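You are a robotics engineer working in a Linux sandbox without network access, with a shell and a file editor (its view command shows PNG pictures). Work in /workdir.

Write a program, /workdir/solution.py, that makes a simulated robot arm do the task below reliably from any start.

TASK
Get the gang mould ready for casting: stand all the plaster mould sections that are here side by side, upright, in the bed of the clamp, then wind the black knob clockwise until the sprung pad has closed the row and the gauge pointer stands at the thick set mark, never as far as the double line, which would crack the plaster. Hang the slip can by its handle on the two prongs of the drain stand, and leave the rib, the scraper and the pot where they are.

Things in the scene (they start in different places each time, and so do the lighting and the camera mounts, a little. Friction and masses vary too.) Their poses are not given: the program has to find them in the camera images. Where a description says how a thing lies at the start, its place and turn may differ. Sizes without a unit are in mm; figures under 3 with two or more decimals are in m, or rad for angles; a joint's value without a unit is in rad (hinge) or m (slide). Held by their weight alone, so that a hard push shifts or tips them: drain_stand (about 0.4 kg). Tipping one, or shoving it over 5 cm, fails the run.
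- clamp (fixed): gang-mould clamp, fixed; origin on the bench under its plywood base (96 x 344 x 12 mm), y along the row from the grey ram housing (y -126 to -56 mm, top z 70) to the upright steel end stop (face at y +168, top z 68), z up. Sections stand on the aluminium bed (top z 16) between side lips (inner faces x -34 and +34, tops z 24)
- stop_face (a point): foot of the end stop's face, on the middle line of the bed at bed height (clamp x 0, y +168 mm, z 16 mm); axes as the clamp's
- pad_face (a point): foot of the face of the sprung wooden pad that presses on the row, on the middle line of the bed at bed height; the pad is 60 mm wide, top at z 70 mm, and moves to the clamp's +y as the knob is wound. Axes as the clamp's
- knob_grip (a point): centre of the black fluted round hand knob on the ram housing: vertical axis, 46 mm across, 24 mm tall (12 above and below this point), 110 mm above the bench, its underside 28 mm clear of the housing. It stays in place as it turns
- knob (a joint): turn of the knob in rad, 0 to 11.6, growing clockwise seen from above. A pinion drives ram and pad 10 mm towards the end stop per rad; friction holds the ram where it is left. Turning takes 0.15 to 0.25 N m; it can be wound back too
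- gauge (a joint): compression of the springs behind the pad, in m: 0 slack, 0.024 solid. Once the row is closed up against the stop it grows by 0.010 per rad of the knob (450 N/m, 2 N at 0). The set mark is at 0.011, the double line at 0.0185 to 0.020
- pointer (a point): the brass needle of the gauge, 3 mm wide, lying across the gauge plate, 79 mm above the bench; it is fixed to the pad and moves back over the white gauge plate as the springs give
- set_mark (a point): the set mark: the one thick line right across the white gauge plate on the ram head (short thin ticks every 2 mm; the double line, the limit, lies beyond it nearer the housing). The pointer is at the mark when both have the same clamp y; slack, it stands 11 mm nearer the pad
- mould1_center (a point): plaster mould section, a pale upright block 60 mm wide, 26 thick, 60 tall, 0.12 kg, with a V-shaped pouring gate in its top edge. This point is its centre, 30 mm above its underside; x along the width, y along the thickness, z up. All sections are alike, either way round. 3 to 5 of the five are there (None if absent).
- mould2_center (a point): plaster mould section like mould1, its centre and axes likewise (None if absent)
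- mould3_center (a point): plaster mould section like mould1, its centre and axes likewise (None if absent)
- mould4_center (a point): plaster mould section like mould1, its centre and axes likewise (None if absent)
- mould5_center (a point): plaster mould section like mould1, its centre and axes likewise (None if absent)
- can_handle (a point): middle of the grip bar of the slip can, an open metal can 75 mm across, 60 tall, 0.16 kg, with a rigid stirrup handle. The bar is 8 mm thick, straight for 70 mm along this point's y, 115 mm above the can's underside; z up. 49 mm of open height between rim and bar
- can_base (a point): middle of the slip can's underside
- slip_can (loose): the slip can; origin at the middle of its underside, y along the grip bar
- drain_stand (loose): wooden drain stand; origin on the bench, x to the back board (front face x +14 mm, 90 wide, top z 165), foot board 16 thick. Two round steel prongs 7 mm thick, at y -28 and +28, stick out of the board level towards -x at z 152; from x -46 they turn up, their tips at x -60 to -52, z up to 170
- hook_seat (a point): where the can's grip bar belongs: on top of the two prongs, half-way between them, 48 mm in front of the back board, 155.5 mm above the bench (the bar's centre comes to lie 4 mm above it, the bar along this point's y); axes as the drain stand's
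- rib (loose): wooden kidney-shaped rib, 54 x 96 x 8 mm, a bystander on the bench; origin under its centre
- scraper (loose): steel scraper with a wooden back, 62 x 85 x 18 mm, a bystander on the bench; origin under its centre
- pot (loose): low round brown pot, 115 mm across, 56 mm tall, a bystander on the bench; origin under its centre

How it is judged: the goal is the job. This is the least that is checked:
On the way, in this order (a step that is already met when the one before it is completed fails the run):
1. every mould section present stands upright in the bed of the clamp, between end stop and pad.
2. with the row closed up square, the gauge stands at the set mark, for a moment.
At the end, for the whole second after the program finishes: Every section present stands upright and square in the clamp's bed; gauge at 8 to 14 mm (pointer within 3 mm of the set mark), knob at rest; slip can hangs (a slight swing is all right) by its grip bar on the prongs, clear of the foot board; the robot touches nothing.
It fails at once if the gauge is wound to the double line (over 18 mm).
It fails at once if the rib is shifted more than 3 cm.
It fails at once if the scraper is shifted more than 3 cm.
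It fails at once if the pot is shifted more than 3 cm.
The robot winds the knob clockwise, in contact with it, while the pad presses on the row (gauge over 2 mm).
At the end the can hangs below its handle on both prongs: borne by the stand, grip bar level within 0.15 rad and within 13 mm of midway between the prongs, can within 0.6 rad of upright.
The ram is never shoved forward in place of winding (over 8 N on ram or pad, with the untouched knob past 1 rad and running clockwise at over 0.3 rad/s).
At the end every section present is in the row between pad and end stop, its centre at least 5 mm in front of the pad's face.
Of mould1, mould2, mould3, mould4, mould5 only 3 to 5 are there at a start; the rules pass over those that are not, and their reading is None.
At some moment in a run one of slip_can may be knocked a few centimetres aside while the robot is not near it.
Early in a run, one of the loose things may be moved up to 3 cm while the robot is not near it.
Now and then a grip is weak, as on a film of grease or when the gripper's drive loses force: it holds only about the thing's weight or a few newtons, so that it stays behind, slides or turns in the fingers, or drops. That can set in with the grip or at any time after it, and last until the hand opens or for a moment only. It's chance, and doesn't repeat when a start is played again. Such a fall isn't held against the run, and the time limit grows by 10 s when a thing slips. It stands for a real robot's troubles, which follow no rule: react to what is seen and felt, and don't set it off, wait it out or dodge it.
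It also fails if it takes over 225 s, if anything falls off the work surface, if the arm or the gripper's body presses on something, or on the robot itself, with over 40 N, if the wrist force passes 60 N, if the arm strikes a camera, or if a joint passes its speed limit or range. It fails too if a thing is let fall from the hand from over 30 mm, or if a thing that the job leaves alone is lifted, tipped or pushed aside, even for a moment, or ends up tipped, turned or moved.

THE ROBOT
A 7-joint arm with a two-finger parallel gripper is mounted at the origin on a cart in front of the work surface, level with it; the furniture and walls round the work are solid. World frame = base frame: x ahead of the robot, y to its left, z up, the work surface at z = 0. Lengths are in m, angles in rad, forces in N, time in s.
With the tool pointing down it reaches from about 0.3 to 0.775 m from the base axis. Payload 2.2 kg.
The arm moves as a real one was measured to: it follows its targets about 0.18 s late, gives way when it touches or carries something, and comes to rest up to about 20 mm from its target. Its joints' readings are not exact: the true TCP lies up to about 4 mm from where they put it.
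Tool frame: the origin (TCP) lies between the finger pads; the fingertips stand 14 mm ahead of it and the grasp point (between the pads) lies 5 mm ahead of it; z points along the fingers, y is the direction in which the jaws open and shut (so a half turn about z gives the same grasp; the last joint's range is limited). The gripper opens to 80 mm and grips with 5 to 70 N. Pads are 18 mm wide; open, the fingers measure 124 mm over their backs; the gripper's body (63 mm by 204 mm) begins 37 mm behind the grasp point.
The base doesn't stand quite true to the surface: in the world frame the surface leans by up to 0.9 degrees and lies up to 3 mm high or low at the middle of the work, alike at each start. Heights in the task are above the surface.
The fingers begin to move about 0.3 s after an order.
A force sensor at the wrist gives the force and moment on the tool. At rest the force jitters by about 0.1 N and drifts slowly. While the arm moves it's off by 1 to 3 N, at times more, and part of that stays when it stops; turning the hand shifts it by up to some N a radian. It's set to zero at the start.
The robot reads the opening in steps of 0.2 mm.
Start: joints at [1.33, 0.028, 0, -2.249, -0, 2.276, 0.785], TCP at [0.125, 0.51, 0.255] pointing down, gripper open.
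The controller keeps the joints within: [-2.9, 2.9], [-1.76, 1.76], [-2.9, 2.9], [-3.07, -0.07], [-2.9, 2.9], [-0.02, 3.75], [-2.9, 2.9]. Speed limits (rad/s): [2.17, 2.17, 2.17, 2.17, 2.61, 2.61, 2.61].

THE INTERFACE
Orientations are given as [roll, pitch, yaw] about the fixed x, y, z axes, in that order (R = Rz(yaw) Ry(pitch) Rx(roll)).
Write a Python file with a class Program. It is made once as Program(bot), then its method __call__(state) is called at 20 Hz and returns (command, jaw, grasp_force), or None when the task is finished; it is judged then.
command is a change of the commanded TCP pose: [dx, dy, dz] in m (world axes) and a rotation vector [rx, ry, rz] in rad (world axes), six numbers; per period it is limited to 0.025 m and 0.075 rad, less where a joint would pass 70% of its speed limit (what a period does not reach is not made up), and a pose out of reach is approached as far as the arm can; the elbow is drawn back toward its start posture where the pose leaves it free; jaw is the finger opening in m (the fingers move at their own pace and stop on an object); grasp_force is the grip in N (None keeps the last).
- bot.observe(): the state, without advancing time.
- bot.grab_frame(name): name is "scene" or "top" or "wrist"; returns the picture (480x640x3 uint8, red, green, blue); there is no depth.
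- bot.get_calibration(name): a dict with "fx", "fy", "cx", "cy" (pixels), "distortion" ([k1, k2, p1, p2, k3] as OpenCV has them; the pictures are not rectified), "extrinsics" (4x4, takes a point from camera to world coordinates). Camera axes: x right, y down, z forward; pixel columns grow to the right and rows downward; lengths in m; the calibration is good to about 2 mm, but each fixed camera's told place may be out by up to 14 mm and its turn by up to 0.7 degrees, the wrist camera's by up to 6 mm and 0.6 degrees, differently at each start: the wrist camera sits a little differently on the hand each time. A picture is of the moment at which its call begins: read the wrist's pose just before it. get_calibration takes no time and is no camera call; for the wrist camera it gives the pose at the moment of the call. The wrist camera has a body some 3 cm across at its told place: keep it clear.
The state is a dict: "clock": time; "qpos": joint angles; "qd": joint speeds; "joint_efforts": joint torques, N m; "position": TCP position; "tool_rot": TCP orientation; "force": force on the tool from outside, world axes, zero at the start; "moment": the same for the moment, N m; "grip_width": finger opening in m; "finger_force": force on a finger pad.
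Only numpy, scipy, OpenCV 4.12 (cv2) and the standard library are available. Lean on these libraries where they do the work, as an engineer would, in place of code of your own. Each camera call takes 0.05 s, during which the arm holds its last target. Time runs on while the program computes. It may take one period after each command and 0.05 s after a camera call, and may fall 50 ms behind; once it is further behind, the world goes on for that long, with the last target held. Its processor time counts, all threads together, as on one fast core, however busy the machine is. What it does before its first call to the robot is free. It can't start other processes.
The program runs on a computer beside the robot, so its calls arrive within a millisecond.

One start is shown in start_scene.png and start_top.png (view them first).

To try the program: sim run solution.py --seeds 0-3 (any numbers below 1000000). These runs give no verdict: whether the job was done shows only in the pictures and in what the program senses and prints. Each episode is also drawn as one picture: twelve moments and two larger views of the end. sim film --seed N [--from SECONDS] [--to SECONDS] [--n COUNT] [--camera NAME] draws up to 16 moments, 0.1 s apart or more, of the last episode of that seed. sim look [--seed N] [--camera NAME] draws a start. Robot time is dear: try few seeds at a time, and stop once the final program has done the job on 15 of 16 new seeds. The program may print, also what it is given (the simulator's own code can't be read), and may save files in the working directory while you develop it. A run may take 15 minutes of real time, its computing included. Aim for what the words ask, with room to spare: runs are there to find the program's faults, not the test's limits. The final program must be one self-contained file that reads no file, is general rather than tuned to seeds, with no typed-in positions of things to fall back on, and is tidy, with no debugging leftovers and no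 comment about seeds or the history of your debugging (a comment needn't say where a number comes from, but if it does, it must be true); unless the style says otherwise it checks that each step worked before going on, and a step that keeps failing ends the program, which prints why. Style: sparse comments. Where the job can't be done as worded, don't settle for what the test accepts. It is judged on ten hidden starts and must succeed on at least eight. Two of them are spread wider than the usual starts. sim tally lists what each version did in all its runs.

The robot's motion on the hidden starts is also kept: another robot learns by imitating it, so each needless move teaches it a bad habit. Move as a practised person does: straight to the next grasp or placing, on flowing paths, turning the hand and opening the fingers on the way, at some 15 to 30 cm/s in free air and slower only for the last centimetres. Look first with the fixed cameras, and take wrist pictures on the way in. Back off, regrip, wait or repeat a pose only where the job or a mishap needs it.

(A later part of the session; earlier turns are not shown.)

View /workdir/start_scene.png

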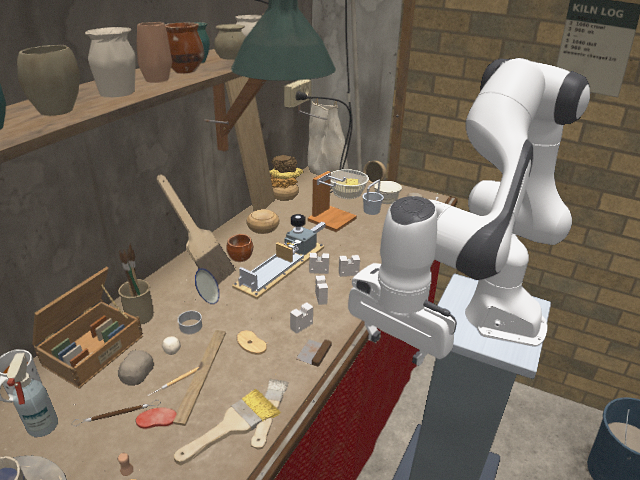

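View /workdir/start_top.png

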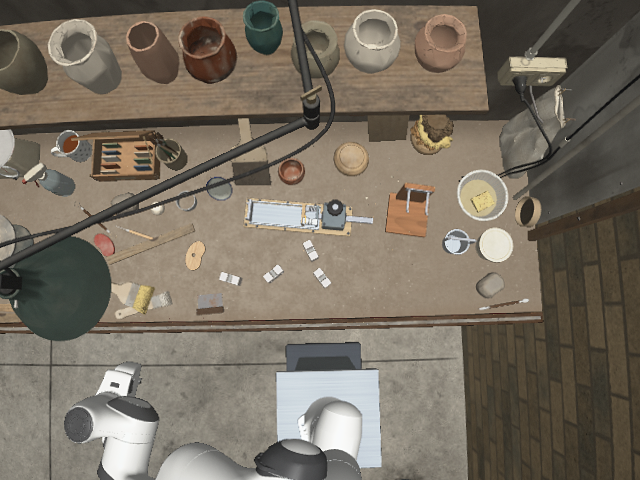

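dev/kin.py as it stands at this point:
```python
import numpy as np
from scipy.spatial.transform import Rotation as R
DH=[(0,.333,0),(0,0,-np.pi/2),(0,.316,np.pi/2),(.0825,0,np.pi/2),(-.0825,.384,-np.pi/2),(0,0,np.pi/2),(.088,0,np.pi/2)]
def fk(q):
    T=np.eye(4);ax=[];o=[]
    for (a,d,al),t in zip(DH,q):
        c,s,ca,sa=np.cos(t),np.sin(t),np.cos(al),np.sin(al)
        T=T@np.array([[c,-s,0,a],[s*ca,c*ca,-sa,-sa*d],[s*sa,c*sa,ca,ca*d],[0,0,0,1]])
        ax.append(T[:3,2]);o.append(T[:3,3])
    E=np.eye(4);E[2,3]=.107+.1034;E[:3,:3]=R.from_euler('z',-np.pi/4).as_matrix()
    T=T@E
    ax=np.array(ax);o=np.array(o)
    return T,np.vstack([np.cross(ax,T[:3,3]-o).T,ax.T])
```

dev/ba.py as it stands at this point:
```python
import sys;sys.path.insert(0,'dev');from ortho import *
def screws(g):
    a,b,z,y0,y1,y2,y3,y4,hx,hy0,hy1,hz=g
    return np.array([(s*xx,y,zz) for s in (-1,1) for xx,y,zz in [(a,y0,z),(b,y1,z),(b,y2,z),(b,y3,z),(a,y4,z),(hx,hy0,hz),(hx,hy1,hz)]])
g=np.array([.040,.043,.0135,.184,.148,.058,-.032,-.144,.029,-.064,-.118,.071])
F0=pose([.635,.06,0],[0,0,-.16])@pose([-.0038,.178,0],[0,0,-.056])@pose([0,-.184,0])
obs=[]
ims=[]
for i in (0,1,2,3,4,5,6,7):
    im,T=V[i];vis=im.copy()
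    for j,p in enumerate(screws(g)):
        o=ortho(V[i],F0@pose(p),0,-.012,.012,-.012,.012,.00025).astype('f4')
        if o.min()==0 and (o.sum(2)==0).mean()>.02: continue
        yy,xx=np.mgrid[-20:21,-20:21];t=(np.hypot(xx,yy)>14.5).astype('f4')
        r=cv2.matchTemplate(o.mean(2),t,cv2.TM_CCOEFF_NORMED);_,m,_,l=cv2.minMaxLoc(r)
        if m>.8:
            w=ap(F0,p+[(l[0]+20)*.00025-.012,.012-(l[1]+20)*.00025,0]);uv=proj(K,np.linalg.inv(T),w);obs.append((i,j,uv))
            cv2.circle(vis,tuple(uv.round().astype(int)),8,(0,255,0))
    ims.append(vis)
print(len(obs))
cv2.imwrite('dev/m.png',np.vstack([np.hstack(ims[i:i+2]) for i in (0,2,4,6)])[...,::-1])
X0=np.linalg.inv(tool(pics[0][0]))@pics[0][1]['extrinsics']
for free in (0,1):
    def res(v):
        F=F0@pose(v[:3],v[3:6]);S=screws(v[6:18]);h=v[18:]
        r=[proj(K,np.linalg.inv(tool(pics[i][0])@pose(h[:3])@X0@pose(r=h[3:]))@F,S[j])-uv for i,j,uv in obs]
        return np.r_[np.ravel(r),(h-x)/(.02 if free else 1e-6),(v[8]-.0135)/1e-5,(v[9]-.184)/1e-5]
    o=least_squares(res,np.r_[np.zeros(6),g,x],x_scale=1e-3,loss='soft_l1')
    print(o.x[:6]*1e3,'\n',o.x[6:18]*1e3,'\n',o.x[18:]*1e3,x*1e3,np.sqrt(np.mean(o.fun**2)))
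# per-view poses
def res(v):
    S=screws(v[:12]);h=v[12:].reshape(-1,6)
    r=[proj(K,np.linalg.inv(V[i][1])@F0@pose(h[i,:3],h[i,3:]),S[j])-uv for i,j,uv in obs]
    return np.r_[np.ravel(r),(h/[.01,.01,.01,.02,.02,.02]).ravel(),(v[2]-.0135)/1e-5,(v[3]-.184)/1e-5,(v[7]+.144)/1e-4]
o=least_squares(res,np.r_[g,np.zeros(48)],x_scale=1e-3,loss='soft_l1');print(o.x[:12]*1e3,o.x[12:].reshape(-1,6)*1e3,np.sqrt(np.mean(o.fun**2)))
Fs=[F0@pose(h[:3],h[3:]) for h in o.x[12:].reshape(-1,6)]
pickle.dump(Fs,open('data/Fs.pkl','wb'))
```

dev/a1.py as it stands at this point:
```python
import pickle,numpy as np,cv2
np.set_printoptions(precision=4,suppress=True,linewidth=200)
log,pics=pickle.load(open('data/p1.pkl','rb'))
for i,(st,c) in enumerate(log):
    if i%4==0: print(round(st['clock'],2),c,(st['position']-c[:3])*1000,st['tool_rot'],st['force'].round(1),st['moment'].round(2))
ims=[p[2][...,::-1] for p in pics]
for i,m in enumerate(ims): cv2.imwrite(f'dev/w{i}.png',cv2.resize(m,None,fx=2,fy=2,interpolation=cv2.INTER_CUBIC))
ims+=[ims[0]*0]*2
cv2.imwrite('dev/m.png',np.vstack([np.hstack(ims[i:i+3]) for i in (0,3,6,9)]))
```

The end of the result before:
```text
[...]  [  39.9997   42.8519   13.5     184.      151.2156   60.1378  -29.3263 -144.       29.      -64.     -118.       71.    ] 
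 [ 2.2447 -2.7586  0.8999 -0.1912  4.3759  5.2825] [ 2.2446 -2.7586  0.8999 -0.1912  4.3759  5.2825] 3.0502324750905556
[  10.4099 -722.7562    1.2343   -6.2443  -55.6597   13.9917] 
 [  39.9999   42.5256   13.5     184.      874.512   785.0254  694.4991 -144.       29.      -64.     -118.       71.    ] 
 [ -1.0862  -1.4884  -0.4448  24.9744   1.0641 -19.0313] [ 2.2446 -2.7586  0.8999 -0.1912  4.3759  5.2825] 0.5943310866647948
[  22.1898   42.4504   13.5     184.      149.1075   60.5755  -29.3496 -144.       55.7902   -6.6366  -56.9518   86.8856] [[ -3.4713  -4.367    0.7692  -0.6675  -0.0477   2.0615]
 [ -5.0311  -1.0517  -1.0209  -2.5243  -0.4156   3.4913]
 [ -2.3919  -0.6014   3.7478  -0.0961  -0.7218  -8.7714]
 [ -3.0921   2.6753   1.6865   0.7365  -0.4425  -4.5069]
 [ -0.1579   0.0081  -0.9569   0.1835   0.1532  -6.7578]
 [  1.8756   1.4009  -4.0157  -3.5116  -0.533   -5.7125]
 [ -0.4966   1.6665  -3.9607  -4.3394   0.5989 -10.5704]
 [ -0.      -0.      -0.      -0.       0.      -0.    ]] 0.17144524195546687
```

```bash
cd /workdir; python3 - <<'E'
s=open('dev/ba.py').read()
a=s.index("        o=ortho(V[i]");b=s.index("            w=ap(")
s=s[:a]+'''        o=ortho(V[i],F0@pose(p),0,-.016,.016,-.016,.016,.00025).astype('f4')
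        if (o.sum(2)==0).mean()>.1: continue
        gg=np.log(o[...,0]+20);bh=cv2.morphologyEx(gg,cv2.MORPH_BLACKHAT,cv2.getStructuringElement(cv2.MORPH_ELLIPSE,(41,41)))
        yy,xx=np.mgrid[-20:21,-20:21];t=(np.hypot(xx,yy)<14.5).astype('f4')
        r=cv2.matchTemplate(bh,t,cv2.TM_CCOEFF_NORMED);_,m,_,l=cv2.minMaxLoc(r)
        if m>.8:
'''+s[b:].replace(".00025-.012,.012-",".00025-.016,.016-")
s=s.replace("@pose([-.0038,.178,0],[0,0,-.056])","@pose([-.0038,.178,0],[0,0,-.052])")
open('dev/ba.py','w').write(s)
E
python3 dev/ba.py
```

View /workdir/dev/m.png

```text
23
[ -0.8235   0.2013  -2.591   -7.5143 -35.3949   2.8165] 
 [  40.3713   42.4617   13.5     184.      149.8679   59.1022  -30.3598 -147.8446 -405.705    -9.3565 -288.3025   45.0562] 
 [ 2.2447 -2.7586  0.8999 -0.1912  4.3759  5.2825] [ 2.2446 -2.7586  0.8999 -0.1912  4.3759  5.2825] 2.8492190409289466
[ -0.4878   3.7894 -10.5467   4.0983 -36.2695  11.2226] 
 [  40.1295   42.6745   13.5     184.      147.9367   58.4777  -31.9408 -144.6976  -97.5015  236.9063 -222.4902   92.7431] 
 [ -0.9761  -1.362    6.2988  24.6593   2.0122 -19.7314] [ 2.2446 -2.7586  0.8999 -0.1912  4.3759  5.2825] 0.7202298341879014
[  38.9451   42.1765   13.5     184.      148.8477   60.1649  -30.0522 -144.0004   87.575  -146.8642  -95.0745   -4.058 ] [[ -4.2107  -3.9658   0.2174   1.731   -0.1711  -3.3778]
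 [ -5.9347  -0.4653  -0.9375  -0.4449  -0.4328  -0.2305]
 [ -2.9417  -0.2367   2.9758  -5.7582  -5.1151 -15.6277]
 [ -3.7076   2.8444   1.7502  -2.6717  -0.4805  -9.3534]
 [ -0.6781   0.4215  -2.1854   0.3305   0.3233 -11.4263]
 [  0.825    2.0535  -4.6515  -2.6461  -0.6663 -11.1196]
 [ -1.0108   2.2958  -4.5391  -5.1031   0.6442 -12.8013]
 [  4.6367  -4.4158  -0.3029   0.3759   5.9337  -6.239 ]] 0.23432476799973703
```

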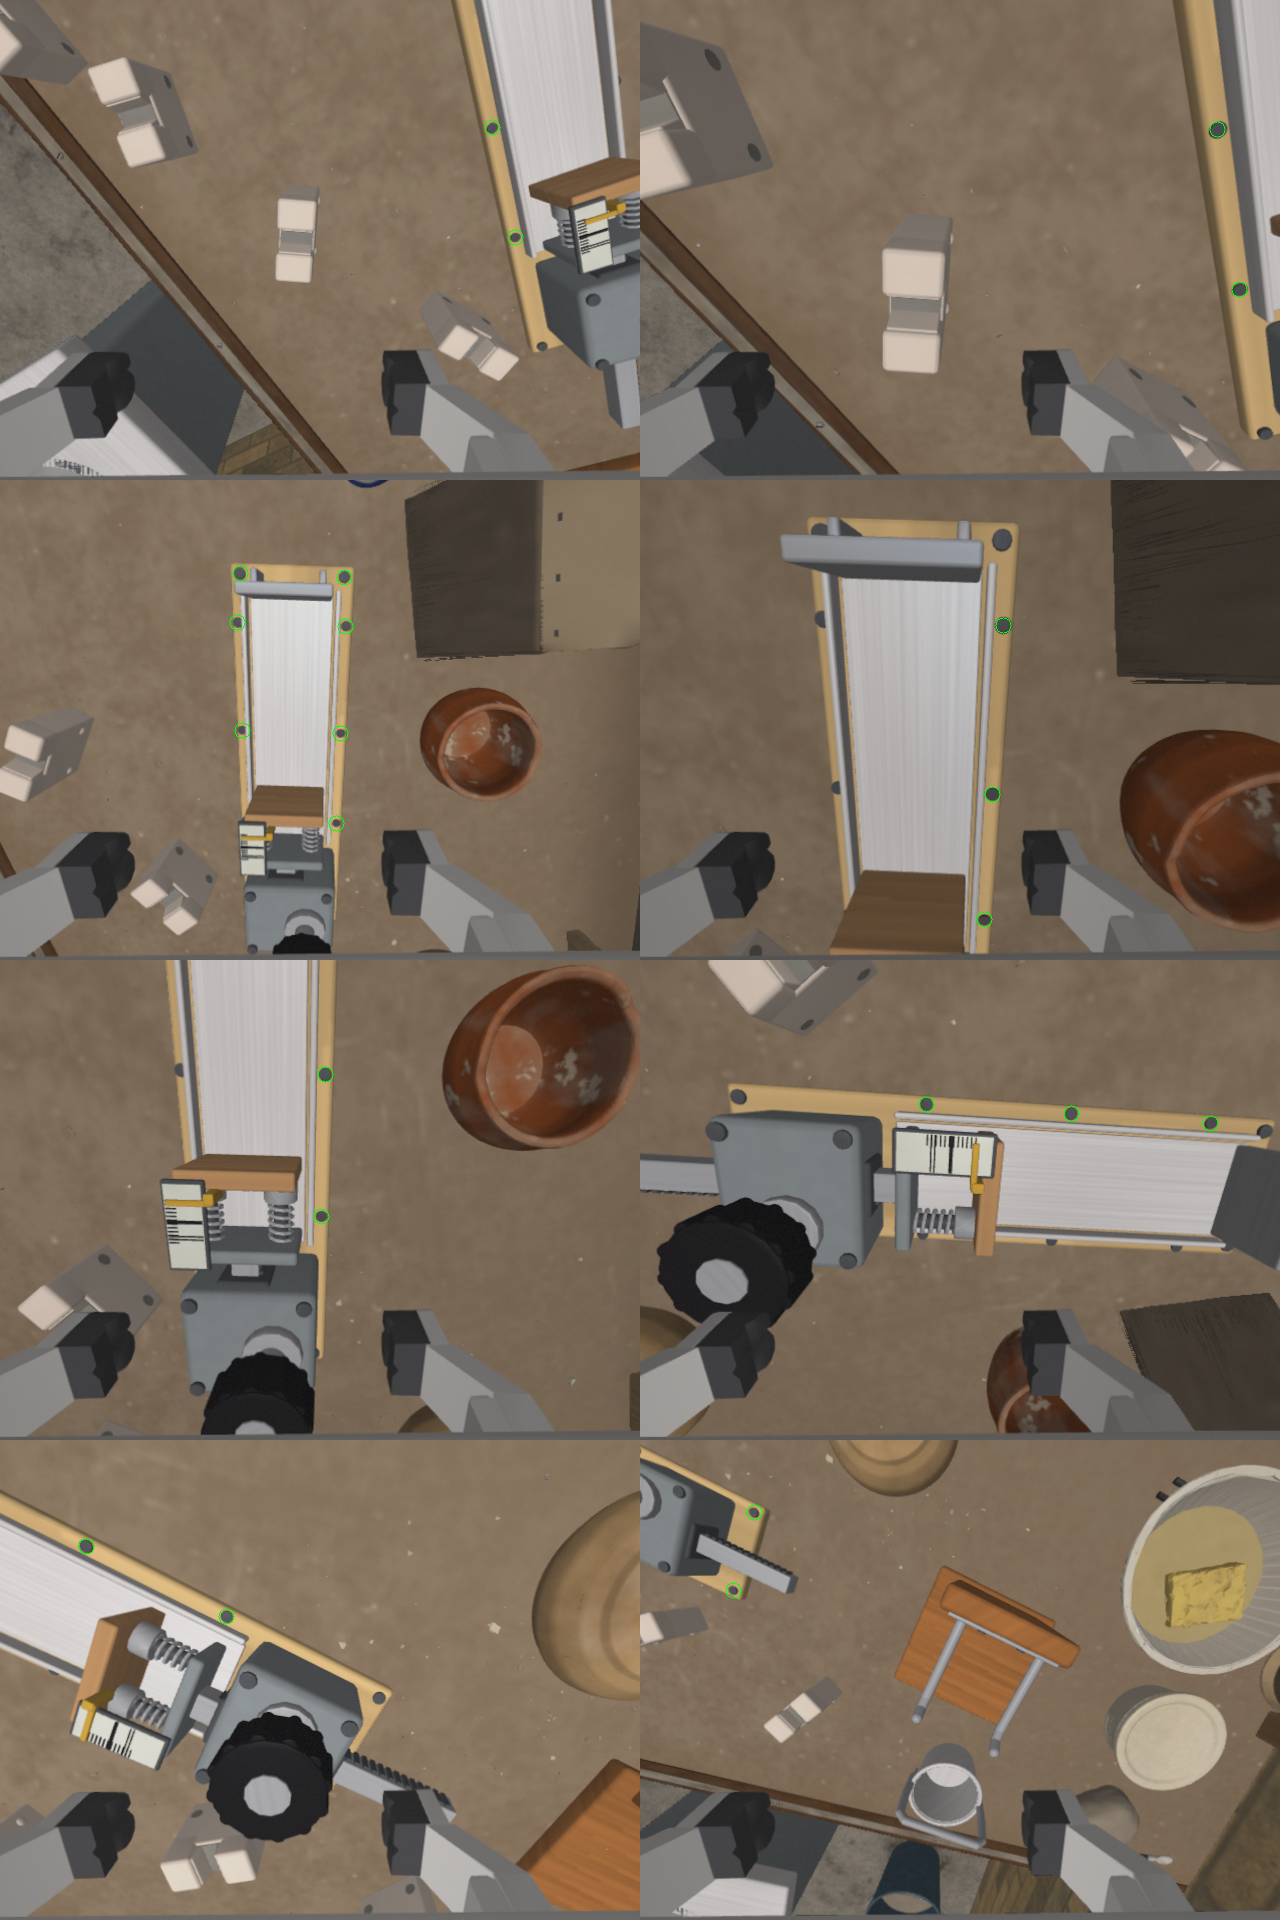

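```bash
cd /workdir; sed -i 's/.107+.1034/.107+.1082/' dev/kin.py; cat > dev/a3.py <<'E'
import pickle,numpy as np,cv2,sys
sys.path.insert(0,'dev');from kin import *
np.set_printoptions(precision=4,suppress=True,linewidth=220)
log,pics=pickle.load(open('data/p1.pkl','rb'))
log=log[:240]+log[400:]
E=[];QD=[];t=[];Q=[]
for i,(st,c) in enumerate(log):
    yaw=c[3]+(.235 if st['clock']>19 else 0)
    q=st['qpos'].copy();Rc=R.from_euler('xyz',[np.pi,0,yaw])
    for k in range(4):
        T,J=fk(q);q+=np.linalg.pinv(J)@np.r_[c[:3]-T[:3,3],(Rc*R.from_matrix(T[:3,:3]).inv()).as_rotvec()]
    E.append(q-st['qpos']);QD.append(st['qd']);t.append(st['clock']);Q.append(st['qpos'])
E,QD,t,Q=map(np.array,(E,QD,t,Q));QDD=np.gradient(QD,t,axis=0)
for j in range(7):
    m=abs(QD[:,j])>.03
    A=np.c_[QD[m,j],QDD[m,j],np.sign(QD[m,j]),np.ones(m.sum())]
    x=np.linalg.lstsq(A,E[m,j],rcond=None)[0];print(j+1,m.sum(),x,np.std(A@x-E[m,j]))
E
python3 dev/a3.py
```

```text
1 265 [0.1852 0.027  0.0003 0.0052] 0.007867208634363907
2 173 [ 0.1819  0.0352  0.0301 -0.0264] 0.014560557060220473
3 198 [ 0.1923  0.0018  0.0048 -0.0166] 0.006342711661640912
4 157 [0.2512 0.0268 0.0278 0.0121] 0.007851374420718624
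5 43 [0.3088 0.0114 0.006  0.0002] 0.00754686383341825
6 163 [ 0.2246  0.0218  0.0173 -0.0383] 0.0077866443696450426
7 165 [0.2017 0.0217 0.0271 0.0047] 0.007873003104530797
```

```bash
cd /workdir; cat > dev/arm.py <<'E'
import cv2
import numpy as np
from scipy.spatial.transform import Rotation
DT=.05
def rot(v): return cv2.Rodrigues(np.asarray(v,float))[0]
def rotvec(m): return Rotation.from_matrix(m).as_rotvec()
def wrap(a,period=2*np.pi): return (a+period/2)%period-period/2
LINKS = [(0, .333, 0), (0, 0, -1), (0, .316, 1), (.0825, 0, 1), (-.0825, .384, -1), (0, 0, 1), (.088, 0, 1)]
def jacobian(q):
    T=np.eye(4);fr=[]
    for (a,d,k),t in zip(LINKS,q):
        c,s,ca=np.cos(t),np.sin(t),1-abs(k)
        T=T@np.array([[c,-s,0,a],[s*ca,c*ca,-k,-k*d],[s*k,c*k,ca,ca*d],[0,0,0,1]]);fr.append(T)
    fr=np.array(fr);ax=fr[:,:3,2];tcp=T[:3,3]+.2152*T[:3,2]
    return np.vstack([np.cross(ax,tcp-fr[:,:3,3]).T,ax.T])
def hand(v):
    T=np.eye(4);T[:3,:3]=rot([0,0,v[3]])@rot([0,v[4],0])@np.diag([1.,-1,-1]);T[:3,3]=v[:3];return T
def tool(st):
    T=np.eye(4);T[:3,:3]=Rotation.from_euler('xyz',st['tool_rot']).as_matrix();T[:3,3]=st['position'];return T
def twist(a,b): return np.r_[b[:3,3]-a[:3,3],rotvec(b[:3,:3]@a[:3,:3].T)]
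def ease(t,T,ramp):
    def area(s):
        s=max(s,0.);r=min(s,ramp)
        return r/2-ramp/(2*np.pi)*np.sin(np.pi*r/ramp)+s-r
    t=min(t,T)
    return (area(t)-area(t-T+ramp))/(T-ramp)
class Arm:
    LAG=.21
    FRICTION=np.array([.004,.016,.004,.024,.012,.017,.021])
    KP=.6;KI=2.5;V0=.012;KE=4.
    def __init__(s,st):
        s.start=np.r_[st['position'],st['tool_rot'][2],0.];s.moves=[];s.sent=tool(st)
        s.trim=np.zeros(7);s.now=st['clock'];s.fr=np.zeros(7)
    def ref(s,t):
        return s.start+sum(d*ease(t-t0,T,r) for t0,T,r,d in s.moves)
    def glide(s,d,T,delay=0,ramp=.5):
        s.moves.append((s.now+delay,T,min(ramp,T/2),np.array(d,float)))
    @property
    def goal(s): return s.start+sum(m[3] for m in s.moves)
    def command(s,st):
        t=s.now;J=jacobian(st['qpos']);Ji=np.linalg.pinv(J)
        s.err=twist(tool(st),hand(s.ref(t-s.LAG)));e=Ji@s.err
        v=Ji@twist(hand(s.ref(t-.15)),hand(s.ref(t-.05)))/.1
        s.trim=np.clip(s.trim+s.KI*DT*np.clip(e,-.01,.01)/(1+(v/.15)**2),-.05,.05)
        fr=s.FRICTION*np.tanh((v+s.KE*e)/s.V0)
        s.fr+=.6*(fr-s.fr)
        u=J@(s.trim+s.fr+s.KP*np.clip(e,-.03,.03))
        want=hand(s.ref(t));want[:3,3]+=u[:3];want[:3,:3]=rot(u[3:])@want[:3,:3]
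        d=twist(s.sent,want)
        d/=max(1,np.linalg.norm(d[:3])/.024,np.linalg.norm(d[3:])/.074,abs(Ji@d).max()/.072)
        s.sent[:3,3]+=d[:3];s.sent[:3,:3]=rot(d[3:])@s.sent[:3,:3]
        return d
E
cat > dev/probe2.py <<'E'
import sys;sys.path.insert(0,'/workdir/dev')
from arm import *
import pickle,os
class Program:
    def __init__(s,bot):
        s.bot=bot; s.g=s.run(); s.log=[]; s.pics=[];s.arm=None
    def __call__(s,st):
        s.st=st
        if s.arm is None: s.arm=Arm(st)
        s.arm.now=st['clock']
        try: next(s.g)
        except StopIteration:
            k=len([f for f in os.listdir('/workdir/data') if f.startswith('p2_')])
            pickle.dump((s.log,s.pics),open(f'/workdir/data/p2_{k}.pkl','wb')); return None
        c=s.arm.command(st)
        s.log.append((st,s.arm.sent.copy(),s.arm.err,s.arm.trim.copy(),s.arm.ref(s.arm.now)))
        return c,0.08,None
    def snap(s):
        st=s.bot.observe()
        s.pics.append((st,s.bot.get_calibration('wrist'),s.bot.grab_frame('wrist')))
    def go(s,t,w=.7):
        d=np.array(t)-s.arm.goal
        T=max(np.linalg.norm(d[:3])/.25,abs(d[3])/1.3,abs(d[4])/.8)+.5;T=max(T,.8)
        s.arm.glide(d,T);e=s.arm.now+T+.2+w
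        while s.arm.now<e: yield
        s.snap()
    def run(s):
        s.snap()
        for t in [[.44,.146,.2,1.0,0],[.44,.146,.11,1.0,0],[.63,.12,.22,1.4,0],[.63,.12,.12,1.4,0],[.63,.02,.2,1.4,0],[.66,.06,.2,3.0,0],[.63,.06,.2,2.2,0],
                  [.58,.04,.2,0,0],[.63,.12,.2,-1.5,0],[.63,.1,.28,-.7,0],[.63,.0,.2,1.4,-.35],[.63,.14,.2,1.4,.35],[.633,.137,.198,1.4,.35]]:
            yield from s.go(t)
E
sim run dev/probe2.py --seeds 0; cat > dev/a4.py <<'E'
import pickle,numpy as np,sys
np.set_printoptions(precision=4,suppress=True,linewidth=220)
log,pics=pickle.load(open(sys.argv[1],'rb'))
for i,(st,sent,e,trim,ref) in enumerate(log):
    if i%4==0:print(round(st['clock'],2),ref.round(3),(e*1000).round(1),(trim*1000).round(0))
E
python3 dev/a4.py data/p2_0.pkl
```

```text
seed 0: ran (32.05 s)
  peaks (forces smoothed over 0.04 s; joint_speed as a share of its limit): {'wrist_N': 3.73, 'joint_speed': 0.6}
seed 0 drawn, picture: /workdir/pics/film_26_0.png
1 run
0.0 [0.125 0.509 0.252 1.33  0.   ] [ 0.   0.   0.   5.  -1.2  0. ] [ 0. -0.  0. -1. -0.  1.  0.]
0.25 [0.132 0.501 0.251 1.322 0.   ] [-0.  -0.1  1.   1.  -0.3 -0. ] [-0. -1. -0. -2. -0.  3. -0.]
0.45 [0.158 0.472 0.247 1.296 0.   ] [ 1.2 -2.4  5.1  1.   0.   3. ] [-0. -3. -0. -2.  0. -0. -1.]
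0.65 [0.19  0.434 0.241 1.262 0.   ] [-0.3 -7.3  4.2  6.1 -2.2  0.9] [-1. -3. -1. -2. -0. -0. -2.]
0.85 [0.223 0.397 0.236 1.228 0.   ] [-5.2 -4.   2.2  4.  -0.6 -1.4] [-1. -5. -0. -3. -1.  1. -1.]
1.05 [0.255 0.359 0.231 1.194 0.   ] [-2.1 -1.3  2.4  3.2  0.5 -2.3] [-0. -6. -0. -4. -1.  0. -0.]
1.25 [0.288 0.322 0.225 1.159 0.   ] [ 0.6 -2.3  2.5  2.8 -0.6 -4.1] [-0. -9. -0. -4. -1. -1. -0.]
1.45 [0.32  0.284 0.22  1.125 0.   ] [-1.  -0.7  2.1  2.1 -1.1 -3. ] [ -1. -12.  -0.  -5.  -2.  -2.   0.]
1.65 [0.353 0.246 0.214 1.091 0.   ] [ 0.9 -0.2  1.2 -0.6 -1.3 -3.4] [ -1. -15.  -0.  -5.  -2.  -3.   0.]
1.85 [0.386 0.209 0.209 1.057 0.   ] [ 4.9  0.7  0.3 -2.6 -2.4 -4.2] [ -1. -12.  -0.  -1.  -3.  -4.   0.]
2.05 [0.417 0.172 0.204 1.024 0.   ] [ -0.9  -3.5  -7.7 -17.6  22.8  -5.8] [ -1. -10.  -0.   2.  -2.  -8.   0.]
2.25 [0.437 0.15  0.201 1.003 0.   ] [-0.5 -1.7 -7.4 -8.6 17.   3.4] [ -1.  -8.  -1.   3.   2. -11.  -0.]
2.45 [0.44  0.146 0.2   1.    0.   ] [-1.4  1.9 -3.8 -5.5  8.3  7.5] [  0.  -4.  -1.   5.   4. -12.  -2.]
2.65 [0.44  0.146 0.2   1.    0.   ] [-2.8  2.4 -1.3  1.9  5.   4.5] [  2.  -3.   1.   3.   7. -13.  -4.]
2.85 [0.44  0.146 0.2   1.    0.   ] [  8.5  -4.9   7.    6.9 -18.4 -11. ] [  0.  -6.  -1.   5.   6. -11.  -5.]
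3.05 [0.44  0.146 0.2   1.    0.   ] [-10.7  -2.4  -8.5 -11.5  30.8   3.8] [ -2.  -7.  -3.   5.   6. -15.  -6.]
3.25 [0.44  0.146 0.2   1.    0.   ] [  3.5   6.    1.2   5.8 -20.2   4.5] [  1.  -5.  -0.   1.   5. -14.  -4.]
3.5 [0.44  0.146 0.197 1.    0.   ] [  2.5  -6.6   4.2  -0.6  10.3 -10.3] [ -1.  -7.  -2.   6.   6. -14.  -4.]
3.7 [0.44  0.146 0.171 1.    0.   ] [-10.    0.4  -9.2  -5.3  19.   11.7] [ -2.  -8.  -3.   3.   7. -16.  -8.]
3.9 [0.44  0.146 0.131 1.    0.   ] [ 11.2   6.2   2.3   2.2 -26.1   1. ] [  1.  -7.   0.   3.   7. -15.  -7.]
4.1 [0.44  0.146 0.111 1.    0.   ] [ 7.7 -7.3 -2.1 -3.2  5.7 -9.7] [ -2.  -7.  -2.   8.   8. -15.  -8.]
4.3 [0.44  0.146 0.11  1.    0.   ] [-7.8 -1.1 -6.9 -3.1 15.9  3.7] [ -5.  -3.  -3.   7.  11. -16. -12.]
4.5 [0.44  0.146 0.11  1.    0.   ] [  3.2   7.1   7.5   9.6 -19.4   4.9] [ -2.  -7.   0.   4.  12. -13. -11.]
4.7 [0.44  0.146 0.11  1.    0.   ] [-0.2 -5.   1.  -5.8  9.9 -7.4] [ -2. -11.  -2.   7.  10. -16.  -8.]
4.9 [0.44  0.146 0.11  1.    0.   ] [ -8.4  -3.4 -10.5 -13.1  15.5   5.5] [ -2.  -7.  -4.   2.   6. -18.  -7.]
5.1 [0.44  0.146 0.11  1.    0.   ] [ 13.6  10.4  11.3  12.4 -40.7  10.4] [  2.  -7.  -3.   4.   2. -13.  -4.]
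5.35 [0.445 0.145 0.113 1.011 0.   ] [-14.8 -12.3  -9.2 -18.7  46.7 -13.7] [  2. -11.  -5.   3.  -1. -17.  -1.]
5.55 [0.473 0.141 0.129 1.069 0.   ] [  0.9   1.1  -2.8   2.4 -12.7   5. ] [  1.  -8.  -7.   2.  -3. -17.  -0.]
5.75 [0.515 0.136 0.154 1.158 0.   ] [7.9 6.  4.5 2.6 1.4 5. ] [  1.  -6.  -5.   2.  -0. -17.  -0.]
5.95 [0.558 0.13  0.178 1.249 0.   ] [ 6.7 -2.2 -2.7 -2.7  1.4 10.9] [  1.  -4.  -4.   3.   1. -17.  -1.]
6.15 [0.6   0.124 0.203 1.337 0.   ] [ 6.5  2.6 -2.6 -2.8  0.2 17. ] [ -0.  -2.  -4.   3.   0. -17.  -1.]
6.35 [0.626 0.121 0.218 1.391 0.   ] [ 8.7  2.7  2.1 -2.7 -3.7 13.1] [  0.  -1.  -2.   3.  -1. -18.  -1.]
6.55 [0.63 0.12 0.22 1.4  0.  ] [ 6.  -1.8  1.4 -2.7 -6.1  3.1] [ -1.   3.  -3.   5.  -3. -19.  -3.]
6.75 [0.63 0.12 0.22 1.4  0.  ] [-0.2  2.7  2.3  2.  -5.1 -0.1] [ -1.   3.  -3.   7.  -3. -19.  -3.]
6.95 [0.63 0.12 0.22 1.4  0.  ] [-0.6  0.7  1.8 -0.6 -4.2 -2.3] [  1.  -0.  -2.   4.  -4. -17.  -0.]
7.15 [0.63 0.12 0.22 1.4  0.  ] [ 0.6 -3.   2.4 -2.8 -5.8 -2.3] [  1.  -3.  -4.   2.  -5. -16.   1.]
7.35 [0.63 0.12 0.22 1.4  0.  ] [-0.6  3.3  1.9  1.2 -4.4  3.5] [  2.  -6.  -4.   1.  -6. -14.   2.]
7.6 [0.63  0.12  0.217 1.4   0.   ] [ 0.1 -2.3 -0.2 -3.1 -2.  -5. ] [  3.  -7.  -4.  -1.  -7. -12.   3.]
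7.8 [0.63  0.12  0.191 1.4   0.   ] [  4.6  -1.3   3.6  -0.4 -14.5  -1.2] [  2.  -7.  -6.  -1.  -9. -11.   4.]
8.0 [0.63  0.12  0.149 1.4   0.   ] [  7.1   6.6   6.3   4.4 -21.    8.6] [  4.  -7.  -5.   3. -10. -11.   4.]
8.2 [0.63  0.12  0.123 1.4   0.   ] [  6.9  -3.5   4.1   0.6 -16.   -6.3] [  4.  -7.  -5.   7. -10. -10.   4.]
8.4 [0.63 0.12 0.12 1.4  0.  ] [-1.1 -2.9  1.8 -2.6 11.3 -3.5] [  1.  -7.  -7.  11. -10. -13.   4.]
8.6 [0.63 0.12 0.12 1.4  0.  ] [-5.8  4.9 -3.2 -2.7 11.9  9.6] [  4.  -9.  -6.   8. -11. -17.   5.]
8.8 [0.63 0.12 0.12 1.4  0.  ] [  3.6  -1.3   2.2   1.3 -16.9  -3.7] [  5. -10.  -6.   4. -12. -13.   6.]
9.0 [0.63 0.12 0.12 1.4  0.  ] [-1.  -3.  -0.7 -1.8  9.  -6.2] [  3. -10.  -7.   5. -12. -12.   6.]
9.2 [0.63 0.12 0.12 1.4  0.  ] [-4.   3.9 -6.2 -2.4 11.1  5.1] [  5.  -7.  -7.   4. -12. -16.   8.]
9.45 [0.63  0.115 0.124 1.4   0.   ] [ 11.9   0.3  14.6   4.8 -40.   -4. ] [  6.  -9.  -7.   7. -13. -11.   9.]
9.65 [0.63  0.09  0.144 1.4   0.   ] [-12.9  -5.3  -8.7  -6.   41.4  -3.8] [  5. -12.  -8.   7. -12. -14.  10.]
9.85 [0.63  0.052 0.174 1.4   0.   ] [-1.6  0.  -4.9  2.2 -9.7 13.8] [  5. -11.  -7.   4. -12. -13.   9.]
10.05 [0.63  0.026 0.196 1.4   0.   ] [  0.7   2.6  10.5   3.2 -10.3   9.8] [  5. -13.  -6.   2. -12. -13.   8.]
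10.25 [0.63 0.02 0.2  1.4  0.  ] [ 1.2  3.5 -2.1  1.6 -4.9  9.4] [  5. -14.  -4.   1. -12. -12.   6.]
10.45 [0.63 0.02 0.2  1.4  0.  ] [ -0.7   1.1 -14.5  -0.9  14.7   2. ] [  6.  -9.  -3.   1. -12.  -7.   5.]
10.65 [0.63 0.02 0.2  1.4  0.  ] [-0.2 -3.7  0.2 -0.8  3.1 -5.9] [  5.  -5.  -4.   2. -12.  -6.   5.]
10.85 [0.63 0.02 0.2  1.4  0.  ] [-1.  -0.4  4.7  0.6  1.7 -0.9] [  4. -10.  -5.   3. -11. -11.   5.]
11.05 [0.63 0.02 0.2  1.4  0.  ] [-2.2  1.  -9.3 -0.9 10.1  1.6] [  5.  -8.  -4.   1. -12. -12.   5.]
11.3 [0.63  0.02  0.2   1.404 0.   ] [  8.1  -0.8  11.6  -0.4 -24.8  -1.5] [  5.  -6.  -5.   3. -12.  -8.   5.]
11.5 [0.632 0.022 0.2   1.497 0.   ] [-6.7 -1.1 -0.4  0.5 22.9 -2. ] [  4. -11.  -5.   5. -12. -13.   5.]
11.7 [0.636 0.028 0.2   1.725 0.   ] [ -4.6  -0.7 -17.8   3.9  13.    1.3] [  4.  -8.  -5.   1. -10. -13.   5.]
11.9 [0.641 0.035 0.2   1.985 0.   ] [  8.3   0.4  10.7   7.1 -21.3  20.6] [ 2. -6. -4.  3. -9. -9.  5.]
12.1 [0.646 0.041 0.2   2.245 0.   ] [-3.  -0.1  1.9  1.2 11.8 18.6] [  1.  -9.  -3.   5.  -8. -14.   5.]
12.3 [0.651 0.048 0.2   2.505 0.   ] [ 0.8  0.5 -5.7  3.3 -2.8 20.5] [ -0.  -8.  -3.   3.  -8. -11.   5.]
12.5 [0.656 0.054 0.2   2.764 0.   ] [ 2.2  0.8 -3.1  5.6  0.9 20.4] [-1. -4. -2.  5. -7. -8.  5.]
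12.7 [0.659 0.059 0.2   2.953 0.   ] [ 0.8  0.8  0.3  3.8  1.2 23.5] [-3. -2. -1.  7. -6. -9.  5.]
12.9 [0.66 0.06 0.2  3.   0.  ] [ 1.5  1.2  1.8  3.9 -5.4 22.6] [-4. -1.  1.  9. -6. -9.  4.]
13.1 [0.66 0.06 0.2  3.   0.  ] [-1.8  0.9 -2.1  1.9  4.   2.7] [-5. -2.  3.  8. -5. -8.  1.]
13.3 [0.66 0.06 0.2  3.   0.  ] [ 0.8  0.9  1.4  2.4 -3.5 -2.1] [-5. -2.  3.  6. -4. -7.  1.]
13.5 [0.66 0.06 0.2  3.   0.  ] [ 1.1  0.4  2.4  1.1 -4.3 -1.6] [-5. -3.  4.  9. -3. -6.  2.]
13.7 [0.66 0.06 0.2  3.   0.  ] [ -8.2   0.6 -12.1  -0.5  22.9   3.3] [-5. -3.  4.  4. -3. -6.  2.]
13.95 [0.66  0.06  0.2   2.996 0.   ] [ 10.1  -0.8  16.8   6.3 -36.7  -1. ] [-7. -4.  5.  4. -1. -2. -0.]
14.15 [0.656 0.06  0.2   2.903 0.   ] [-6.5 -0.8  1.3 -4.6 19.2  6. ] [-8. -8.  5.  6. -1. -5. -1.]
14.35 [0.648 0.06  0.2   2.675 0.   ] [ -3.9   3.6 -15.8  -5.9   2.7   3.2] [-6. -7.  5.  4. -3. -5. -1.]
14.55 [0.638 0.06  0.2   2.418 0.   ] [  0.8  -2.3   4.8  -0.7 -10.6 -22.4] [-6. -7.  4.  3. -4. -1. -1.]
14.75 [0.631 0.06  0.2   2.239 0.   ] [ -5.4  -2.5   3.8  -0.9   1.2 -24.8] [ -6. -10.   3.   1.  -3.  -3.  -1.]
14.95 [0.63 0.06 0.2  2.2  0.  ] [ -3.3   1.3  -5.5  -2.3   3.4 -16.9] [ -4. -13.   2.  -3.  -3.   1.  -0.]
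15.15 [0.63 0.06 0.2  2.2  0.  ] [ 2.3  0.2 -1.5 -1.  -3.   0.6] [-2. -9.  1. -4. -4.  5.  3.]
15.35 [0.63 0.06 0.2  2.2  0.  ] [ 1.1 -0.7  4.7 -1.   2.5  1.4] [-3. -9.  1.  1. -5.  2.  2.]
15.55 [0.63 0.06 0.2  2.2  0.  ] [-8.2 -1.4 -9.2 -3.2 25.9  1.6] [ -3. -10.   1.  -1.  -5.  -3.   1.]
15.75 [0.63 0.06 0.2  2.2  0.  ] [  7.1   0.    3.6   1.6 -25.2   1.7] [-3. -7.  1. -3. -6.  1. -0.]
16.0 [0.63  0.06  0.2   2.196 0.   ] [-5.7 -1.1  2.3 -2.8 24.   1.7] [ -3. -11.   1.   0.  -6.   0.  -1.]
16.2 [0.628 0.059 0.2   2.103 0.   ] [ -7.7  -1.  -17.9  -2.9  23.7  -0.3] [-4. -9.  1. -4. -6. -2. -1.]
16.4 [0.623 0.057 0.2   1.875 0.   ] [ 12.1   3.1  14.    3.7 -39.9  -2.4] [-3. -7.  1. -4. -6.  3. -1.]
16.6 [0.617 0.055 0.2   1.615 0.   ] [ -0.8   1.1   9.6   0.7   5.2 -19.6] [ -2. -11.   1.  -1.  -6.  -1.  -1.]
16.8 [0.611 0.052 0.2   1.355 0.   ] [ -0.9  -0.9  -7.2  -0.6  -0.2 -20.7] [ -2. -11.  -0.  -3.  -5.  -1.  -1.]
17.0 [0.605 0.05  0.2   1.095 0.   ] [ -0.4   0.5  -1.3  -0.9   2.6 -19.3] [-1. -8. -1. -4. -5.  2. -1.]
17.2 [0.599 0.048 0.2   0.835 0.   ] [ -1.7   0.9   4.1   2.4   2.2 -19.1] [ -0. -11.  -1.  -4.  -4.  -2.  -1.]
17.4 [0.593 0.045 0.2   0.575 0.   ] [ -0.4  -0.2   1.3   2.5  -0.6 -19.2] [ -0. -14.  -1.  -4.  -3.  -4.  -1.]
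17.6 [0.587 0.043 0.2   0.315 0.   ] [ -0.8   0.3  -2.8   1.2   4.  -18.3] [  0. -13.  -2.  -5.  -1.  -3.  -1.]
17.8 [0.582 0.041 0.2   0.09  0.   ] [ -0.7   0.7  -0.5   2.    3.8 -17.8] [  1. -12.  -2.  -5.   0.  -4.  -1.]
18.0 [0.58  0.04  0.2   0.003 0.   ] [  0.3   0.    1.7   3.5  -1.7 -20.6] [  1. -13.  -3.  -5.   2.  -6.  -1.]
18.2 [0.58 0.04 0.2  0.   0.  ] [ 1.9 -0.   0.2  1.7 -2.8 -2. ] [  1. -12.  -3.  -3.   4.  -6.   1.]
18.4 [0.58 0.04 0.2  0.   0.  ] [-1.3 -0.4 -3.2  0.6 10.8  7.2] [ -0. -10.  -2.  -1.   5.  -8.  -3.]
18.6 [0.58 0.04 0.2  0.   0.  ] [-0.1 -2.  -1.  -1.1  3.9  3.2] [ -1.  -7.  -2.  -0.   6. -10.  -8.]
18.8 [0.58 0.04 0.2  0.   0.  ] [ 0.7 -0.   1.8 -2.4 -2.7  2.2] [ -2.  -8.  -3.   1.   5. -11.  -8.]
19.0 [0.58 0.04 0.2  0.   0.  ] [-2.   0.8 -3.2 -2.6  7.1  0.1] [ -1.  -8.  -2.  -0.   3. -12.  -7.]
19.25 [ 0.582  0.043  0.2   -0.059  0.   ] [  5.6  -1.9   4.8  -3.  -11.7  -2.9] [ -1.  -6.  -4.   3.   1. -12.  -5.]
19.45 [ 0.589  0.054  0.2   -0.261  0.   ] [ 1.6  2.1  0.7 -1.5 -0.6  5.8] [ -1.  -6.  -4.   6.  -0. -13.  -5.]
19.65 [ 0.597  0.068  0.2   -0.52   0.   ] [  0.6   3.4  -5.8  -4.4  11.  -11. ] [  0.  -3.  -3.   7.  -1. -15.  -5.]
19.85 [ 0.606  0.082  0.2   -0.78   0.   ] [  3.7   1.1  -0.8   0.2   1.2 -25.1] [  1.  -1.  -4.   9.  -1. -17.  -5.]
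20.05 [ 0.615  0.095  0.2   -1.04   0.   ] [  2.3  -0.2   1.4   6.1  -0.5 -21.4] [  1.   1.  -4.  11.   2. -19.  -5.]
20.25 [ 0.623  0.109  0.2   -1.296  0.   ] [  2.2   1.5  -0.3   4.1  -2.5 -18.3] [  1.   2.  -4.  12.   5. -19.  -5.]
20.45 [ 0.629  0.118  0.2   -1.467  0.   ] [  2.9   1.   -0.3   2.8  -3.5 -21.4] [  1.   4.  -5.  13.   7. -19.  -5.]
20.65 [ 0.63  0.12  0.2  -1.5   0.  ] [  1.7  -1.3   1.5   4.2  -4.3 -17. ] [  1.   5.  -6.  15.   9. -18.  -4.]
20.85 [ 0.63  0.12  0.2  -1.5   0.  ] [-1.6 -1.   0.8  5.   0.6  5.8] [ -1.   3.  -5.  13.  12. -17.  -6.]
21.05 [ 0.63  0.12  0.2  -1.5   0.  ] [-1.9  1.3  0.4  3.8  0.8 10. ] [ -2.  -0.  -4.   9.  13. -16. -11.]
21.25 [ 0.63  0.12  0.2  -1.5   0.  ] [ 0.6 -1.   3.1 -0.7 -6.   3. ] [ -2.  -3.  -4.   8.  13. -15. -13.]
21.45 [ 0.63  0.12  0.2  -1.5   0.  ] [ 0.  -1.   0.2  0.4 -1.5 -1.9] [ -2.  -5.  -4.   7.  12. -14. -14.]
21.7 [ 0.63   0.12   0.2   -1.496  0.   ] [ 0.3  2.9 -0.1 -2.1 -2.9  2.3] [ -1.  -4.  -4.   6.  12. -13. -12.]
21.9 [ 0.63   0.118  0.21  -1.403  0.   ] [ 2.1 -2.2  3.  -0.9 -6.7 -6.9] [  0.  -5.  -5.   8.  10. -12. -11.]
22.1 [ 0.63   0.112  0.232 -1.175  0.   ] [-7.5 -5.2 -9.5  0.3 22.8 -3.2] [ -1.  -5.  -5.   4.  12. -12. -11.]
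22.3 [ 0.63   0.105  0.258 -0.918  0.   ] [  2.6   3.6   5.    3.8 -18.9  22.7] [ -2.  -6.  -5.   1.  12. -11. -11.]
22.5 [ 0.63   0.101  0.276 -0.739  0.   ] [-5.8 -0.  -2.3 -6.9 19.4 22.5] [ -1.  -8.  -4.   1.  10. -12. -11.]
22.7 [ 0.63  0.1   0.28 -0.7   0.  ] [ -3.   -2.1 -17.7  -5.3  21.5  15.5] [ -2.  -4.  -3.  -4.   9. -11. -12.]
22.9 [ 0.63  0.1   0.28 -0.7   0.  ] [  9.7   3.1   9.6   5.1 -33.2  -0.6] [ -2.  -1.  -3.  -3.   9.  -6. -14.]
23.1 [ 0.63  0.1   0.28 -0.7   0.  ] [-3.7 -1.  13.  -1.7  6.7 -6.5] [ -2.  -6.  -3.   2.   9. -10. -11.]
23.3 [ 0.63  0.1   0.28 -0.7   0.  ] [ -4.9  -1.2 -18.5  -5.3  21.3  -0.9] [ -2.  -6.  -3.  -3.   8. -11.  -9.]
23.5 [ 0.63  0.1   0.28 -0.7   0.  ] [ 11.    2.7   9.7   3.8 -35.9   1.8] [-1. -2. -3. -2.  7. -6. -8.]
23.75 [ 0.63   0.1    0.28  -0.696 -0.001] [-7.8 -1.8  4.6 -5.1 21.2 -0.9] [ -0.  -7.  -3.   1.   6. -10.  -8.]
23.95 [ 0.63   0.095  0.276 -0.603 -0.016] [ -1.8  -0.8 -18.8  -2.6  12.3  -0.5] [ -0.  -5.  -4.  -4.   5. -11.  -7.]
24.15 [ 0.63   0.085  0.268 -0.375 -0.054] [  9.3   1.4  15.4  11.2 -32.2  -0.2] [-1. -3. -3. -3.  6. -9. -7.]
24.35 [ 0.63   0.072  0.258 -0.115 -0.098] [-2.5 -1.2 13.5 -2.6 -9.9 18.7] [ -1.  -7.  -3.  -3.   6. -10.  -7.]
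24.55 [ 0.63   0.06   0.248  0.145 -0.141] [-3.8  1.2 -9.2 -5.5  1.4 20.2] [ -1.  -9.  -3.  -4.   3. -10.  -7.]
24.75 [ 0.63   0.047  0.238  0.405 -0.184] [ 1.9  0.9 -0.4  4.8 -3.1 20.2] [-2. -7. -2. -4.  3. -9. -7.]
24.95 [ 0.63   0.035  0.228  0.665 -0.228] [  5.1  -1.8   2.8  -0.1 -15.6  41.8] [-2. -5. -1. -2.  4. -9. -8.]
25.15 [ 0.63   0.023  0.218  0.925 -0.271] [  7.4  -1.6   4.5   5.8 -34.1  83.3] [-3. -2. -0.  1.  4. -6. -8.]
25.35 [ 0.63   0.01   0.208  1.182 -0.314] [  7.   -3.9   8.   12.2 -37.6 141.1] [-3. -1.  1.  6.  5. -5. -8.]
25.55 [ 0.63   0.002  0.201  1.361 -0.344] [  2.5  -7.4  -2.2  22.  -14.2 201.9] [-4.  1.  2.  8.  5. -7. -8.]
25.75 [ 0.63  0.    0.2   1.4  -0.35] [  1.8  -9.1  -7.3  19.4 -15.2 178.3] [-6.  5.  6. 12.  9. -9. -8.]
25.95 [ 0.63  0.    0.2   1.4  -0.35] [  0.7  -2.5   1.   -8.2 -16.   36. ] [-11.   8.   9.  16.   7. -13. -13.]
26.15 [ 0.63  0.    0.2   1.4  -0.35] [ -2.8   3.3   3.7 -11.2   1.2 -16. ] [ -7.   3.   9.  11.   4.  -8. -11.]
26.35 [ 0.63  0.    0.2   1.4  -0.35] [ -2.1  -2.8   0.1  -7.8   2.8 -11.4] [-5. -1.  6.  6.  2. -4. -6.]
26.55 [ 0.63  0.    0.2   1.4  -0.35] [ 0.  -1.6  0.7 -3.7 -0.2 -4.2] [-5. -3.  4.  4. -0. -4. -3.]
26.8 [ 0.63   0.001  0.2    1.4   -0.347] [ 0.1  2.8  0.4 -0.   0.1  2. ] [-3. -4.  5.  4. -1. -3. -1.]
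27.0 [ 0.63   0.012  0.2    1.4   -0.291] [-0.3 -3.7 -1.9 -0.4  3.7 -8.3] [-3. -3.  4.  4. -1. -3. -0.]
27.2 [ 0.63  0.04  0.2   1.4  -0.15] [  0.4   3.4   1.  -10.1  -2.3  -0.9] [-3. -3.  3.  4. -1. -2. -0.]
27.4 [0.63  0.072 0.2   1.4   0.01 ] [  2.1   5.6   4.2 -10.6  -5.7  -0.1] [-3. -5.  3.  4. -1. -0. -0.]
27.6 [0.63  0.104 0.2   1.4   0.17 ] [ -3.3  -6.5  -9.3 -18.1  25.1  -6.6] [-3. -4.  2.  4. -1. -2. -0.]
27.8 [0.63  0.131 0.2   1.4   0.303] [  6.2  -0.6  -3.4 -21.6  -4.5  -3.8] [-3. -2.  0.  5. -2. -2.  0.]
28.0 [0.63  0.14  0.2   1.4   0.349] [  2.8   2.6   3.7 -21.2  -0.4   0.2] [-1.  0. -2.  6. -3. -3.  1.]
28.2 [0.63 0.14 0.2  1.4  0.35] [ 0.2 -5.   1.9 -8.1  2.8 -0.8] [ 0.  1. -4.  9. -7. -7.  2.]
28.4 [0.63 0.14 0.2  1.4  0.35] [-2.8  1.8 -0.8  2.4  7.5  6.9] [-1. -1. -4.  6. -6. -8. -1.]
28.6 [0.63 0.14 0.2  1.4  0.35] [ 0.3  5.7  2.5  9.1 -6.6  2.2] [ 1. -3. -2.  5. -4. -7. -1.]
28.8 [0.63 0.14 0.2  1.4  0.35] [ -1.3  -6.9  -1.6  -7.3  10.8 -11.1] [-1. -4. -2.  6. -3. -9. -1.]
29.0 [0.63 0.14 0.2  1.4  0.35] [-1.   4.2 -4.1  6.9  3.9  6.7] [ -2.  -1.  -2.   4.  -2. -11.  -2.]
29.25 [0.63 0.14 0.2  1.4  0.35] [  6.4   5.9  18.2  11.5 -25.8   7.7] [ 0. -5.  1.  9. -1. -8. -4.]
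29.45 [0.632 0.138 0.199 1.4   0.35 ] [-12.  -11.8 -16.5 -14.8  45.9 -13.5] [ -2.  -8.  -0.   6.   2. -13.  -7.]
29.65 [0.633 0.137 0.198 1.4   0.35 ] [  6.5   5.8  -4.4  11.7 -21.7   7.8] [-4. -3. -1.  4.  2. -8. -6.]
29.85 [0.633 0.137 0.198 1.4   0.35 ] [ 1.1  5.  20.9  1.5 -7.5 -3.6] [-1. -6.  1.  9.  3. -9. -5.]
30.05 [0.633 0.137 0.198 1.4   0.35 ] [-10.9  -9.8 -16.3 -14.9  36.   -5.4] [ -1.  -9.   1.   5.   4. -13.  -6.]
30.25 [0.633 0.137 0.198 1.4   0.35 ] [  5.8   2.   -7.6   8.3 -13.9   7.6] [-4. -4. -0.  2.  2. -8. -7.]
30.45 [0.633 0.137 0.198 1.4   0.35 ] [ 1.8  5.4 20.4  4.  -8.6 -1.4] [-2. -7.  1.  7.  4. -9. -7.]
30.65 [0.633 0.137 0.198 1.4   0.35 ] [-10.8  -8.  -14.6 -12.8  35.   -3.4] [ -2. -10.   1.   4.   5. -14.  -9.]
```

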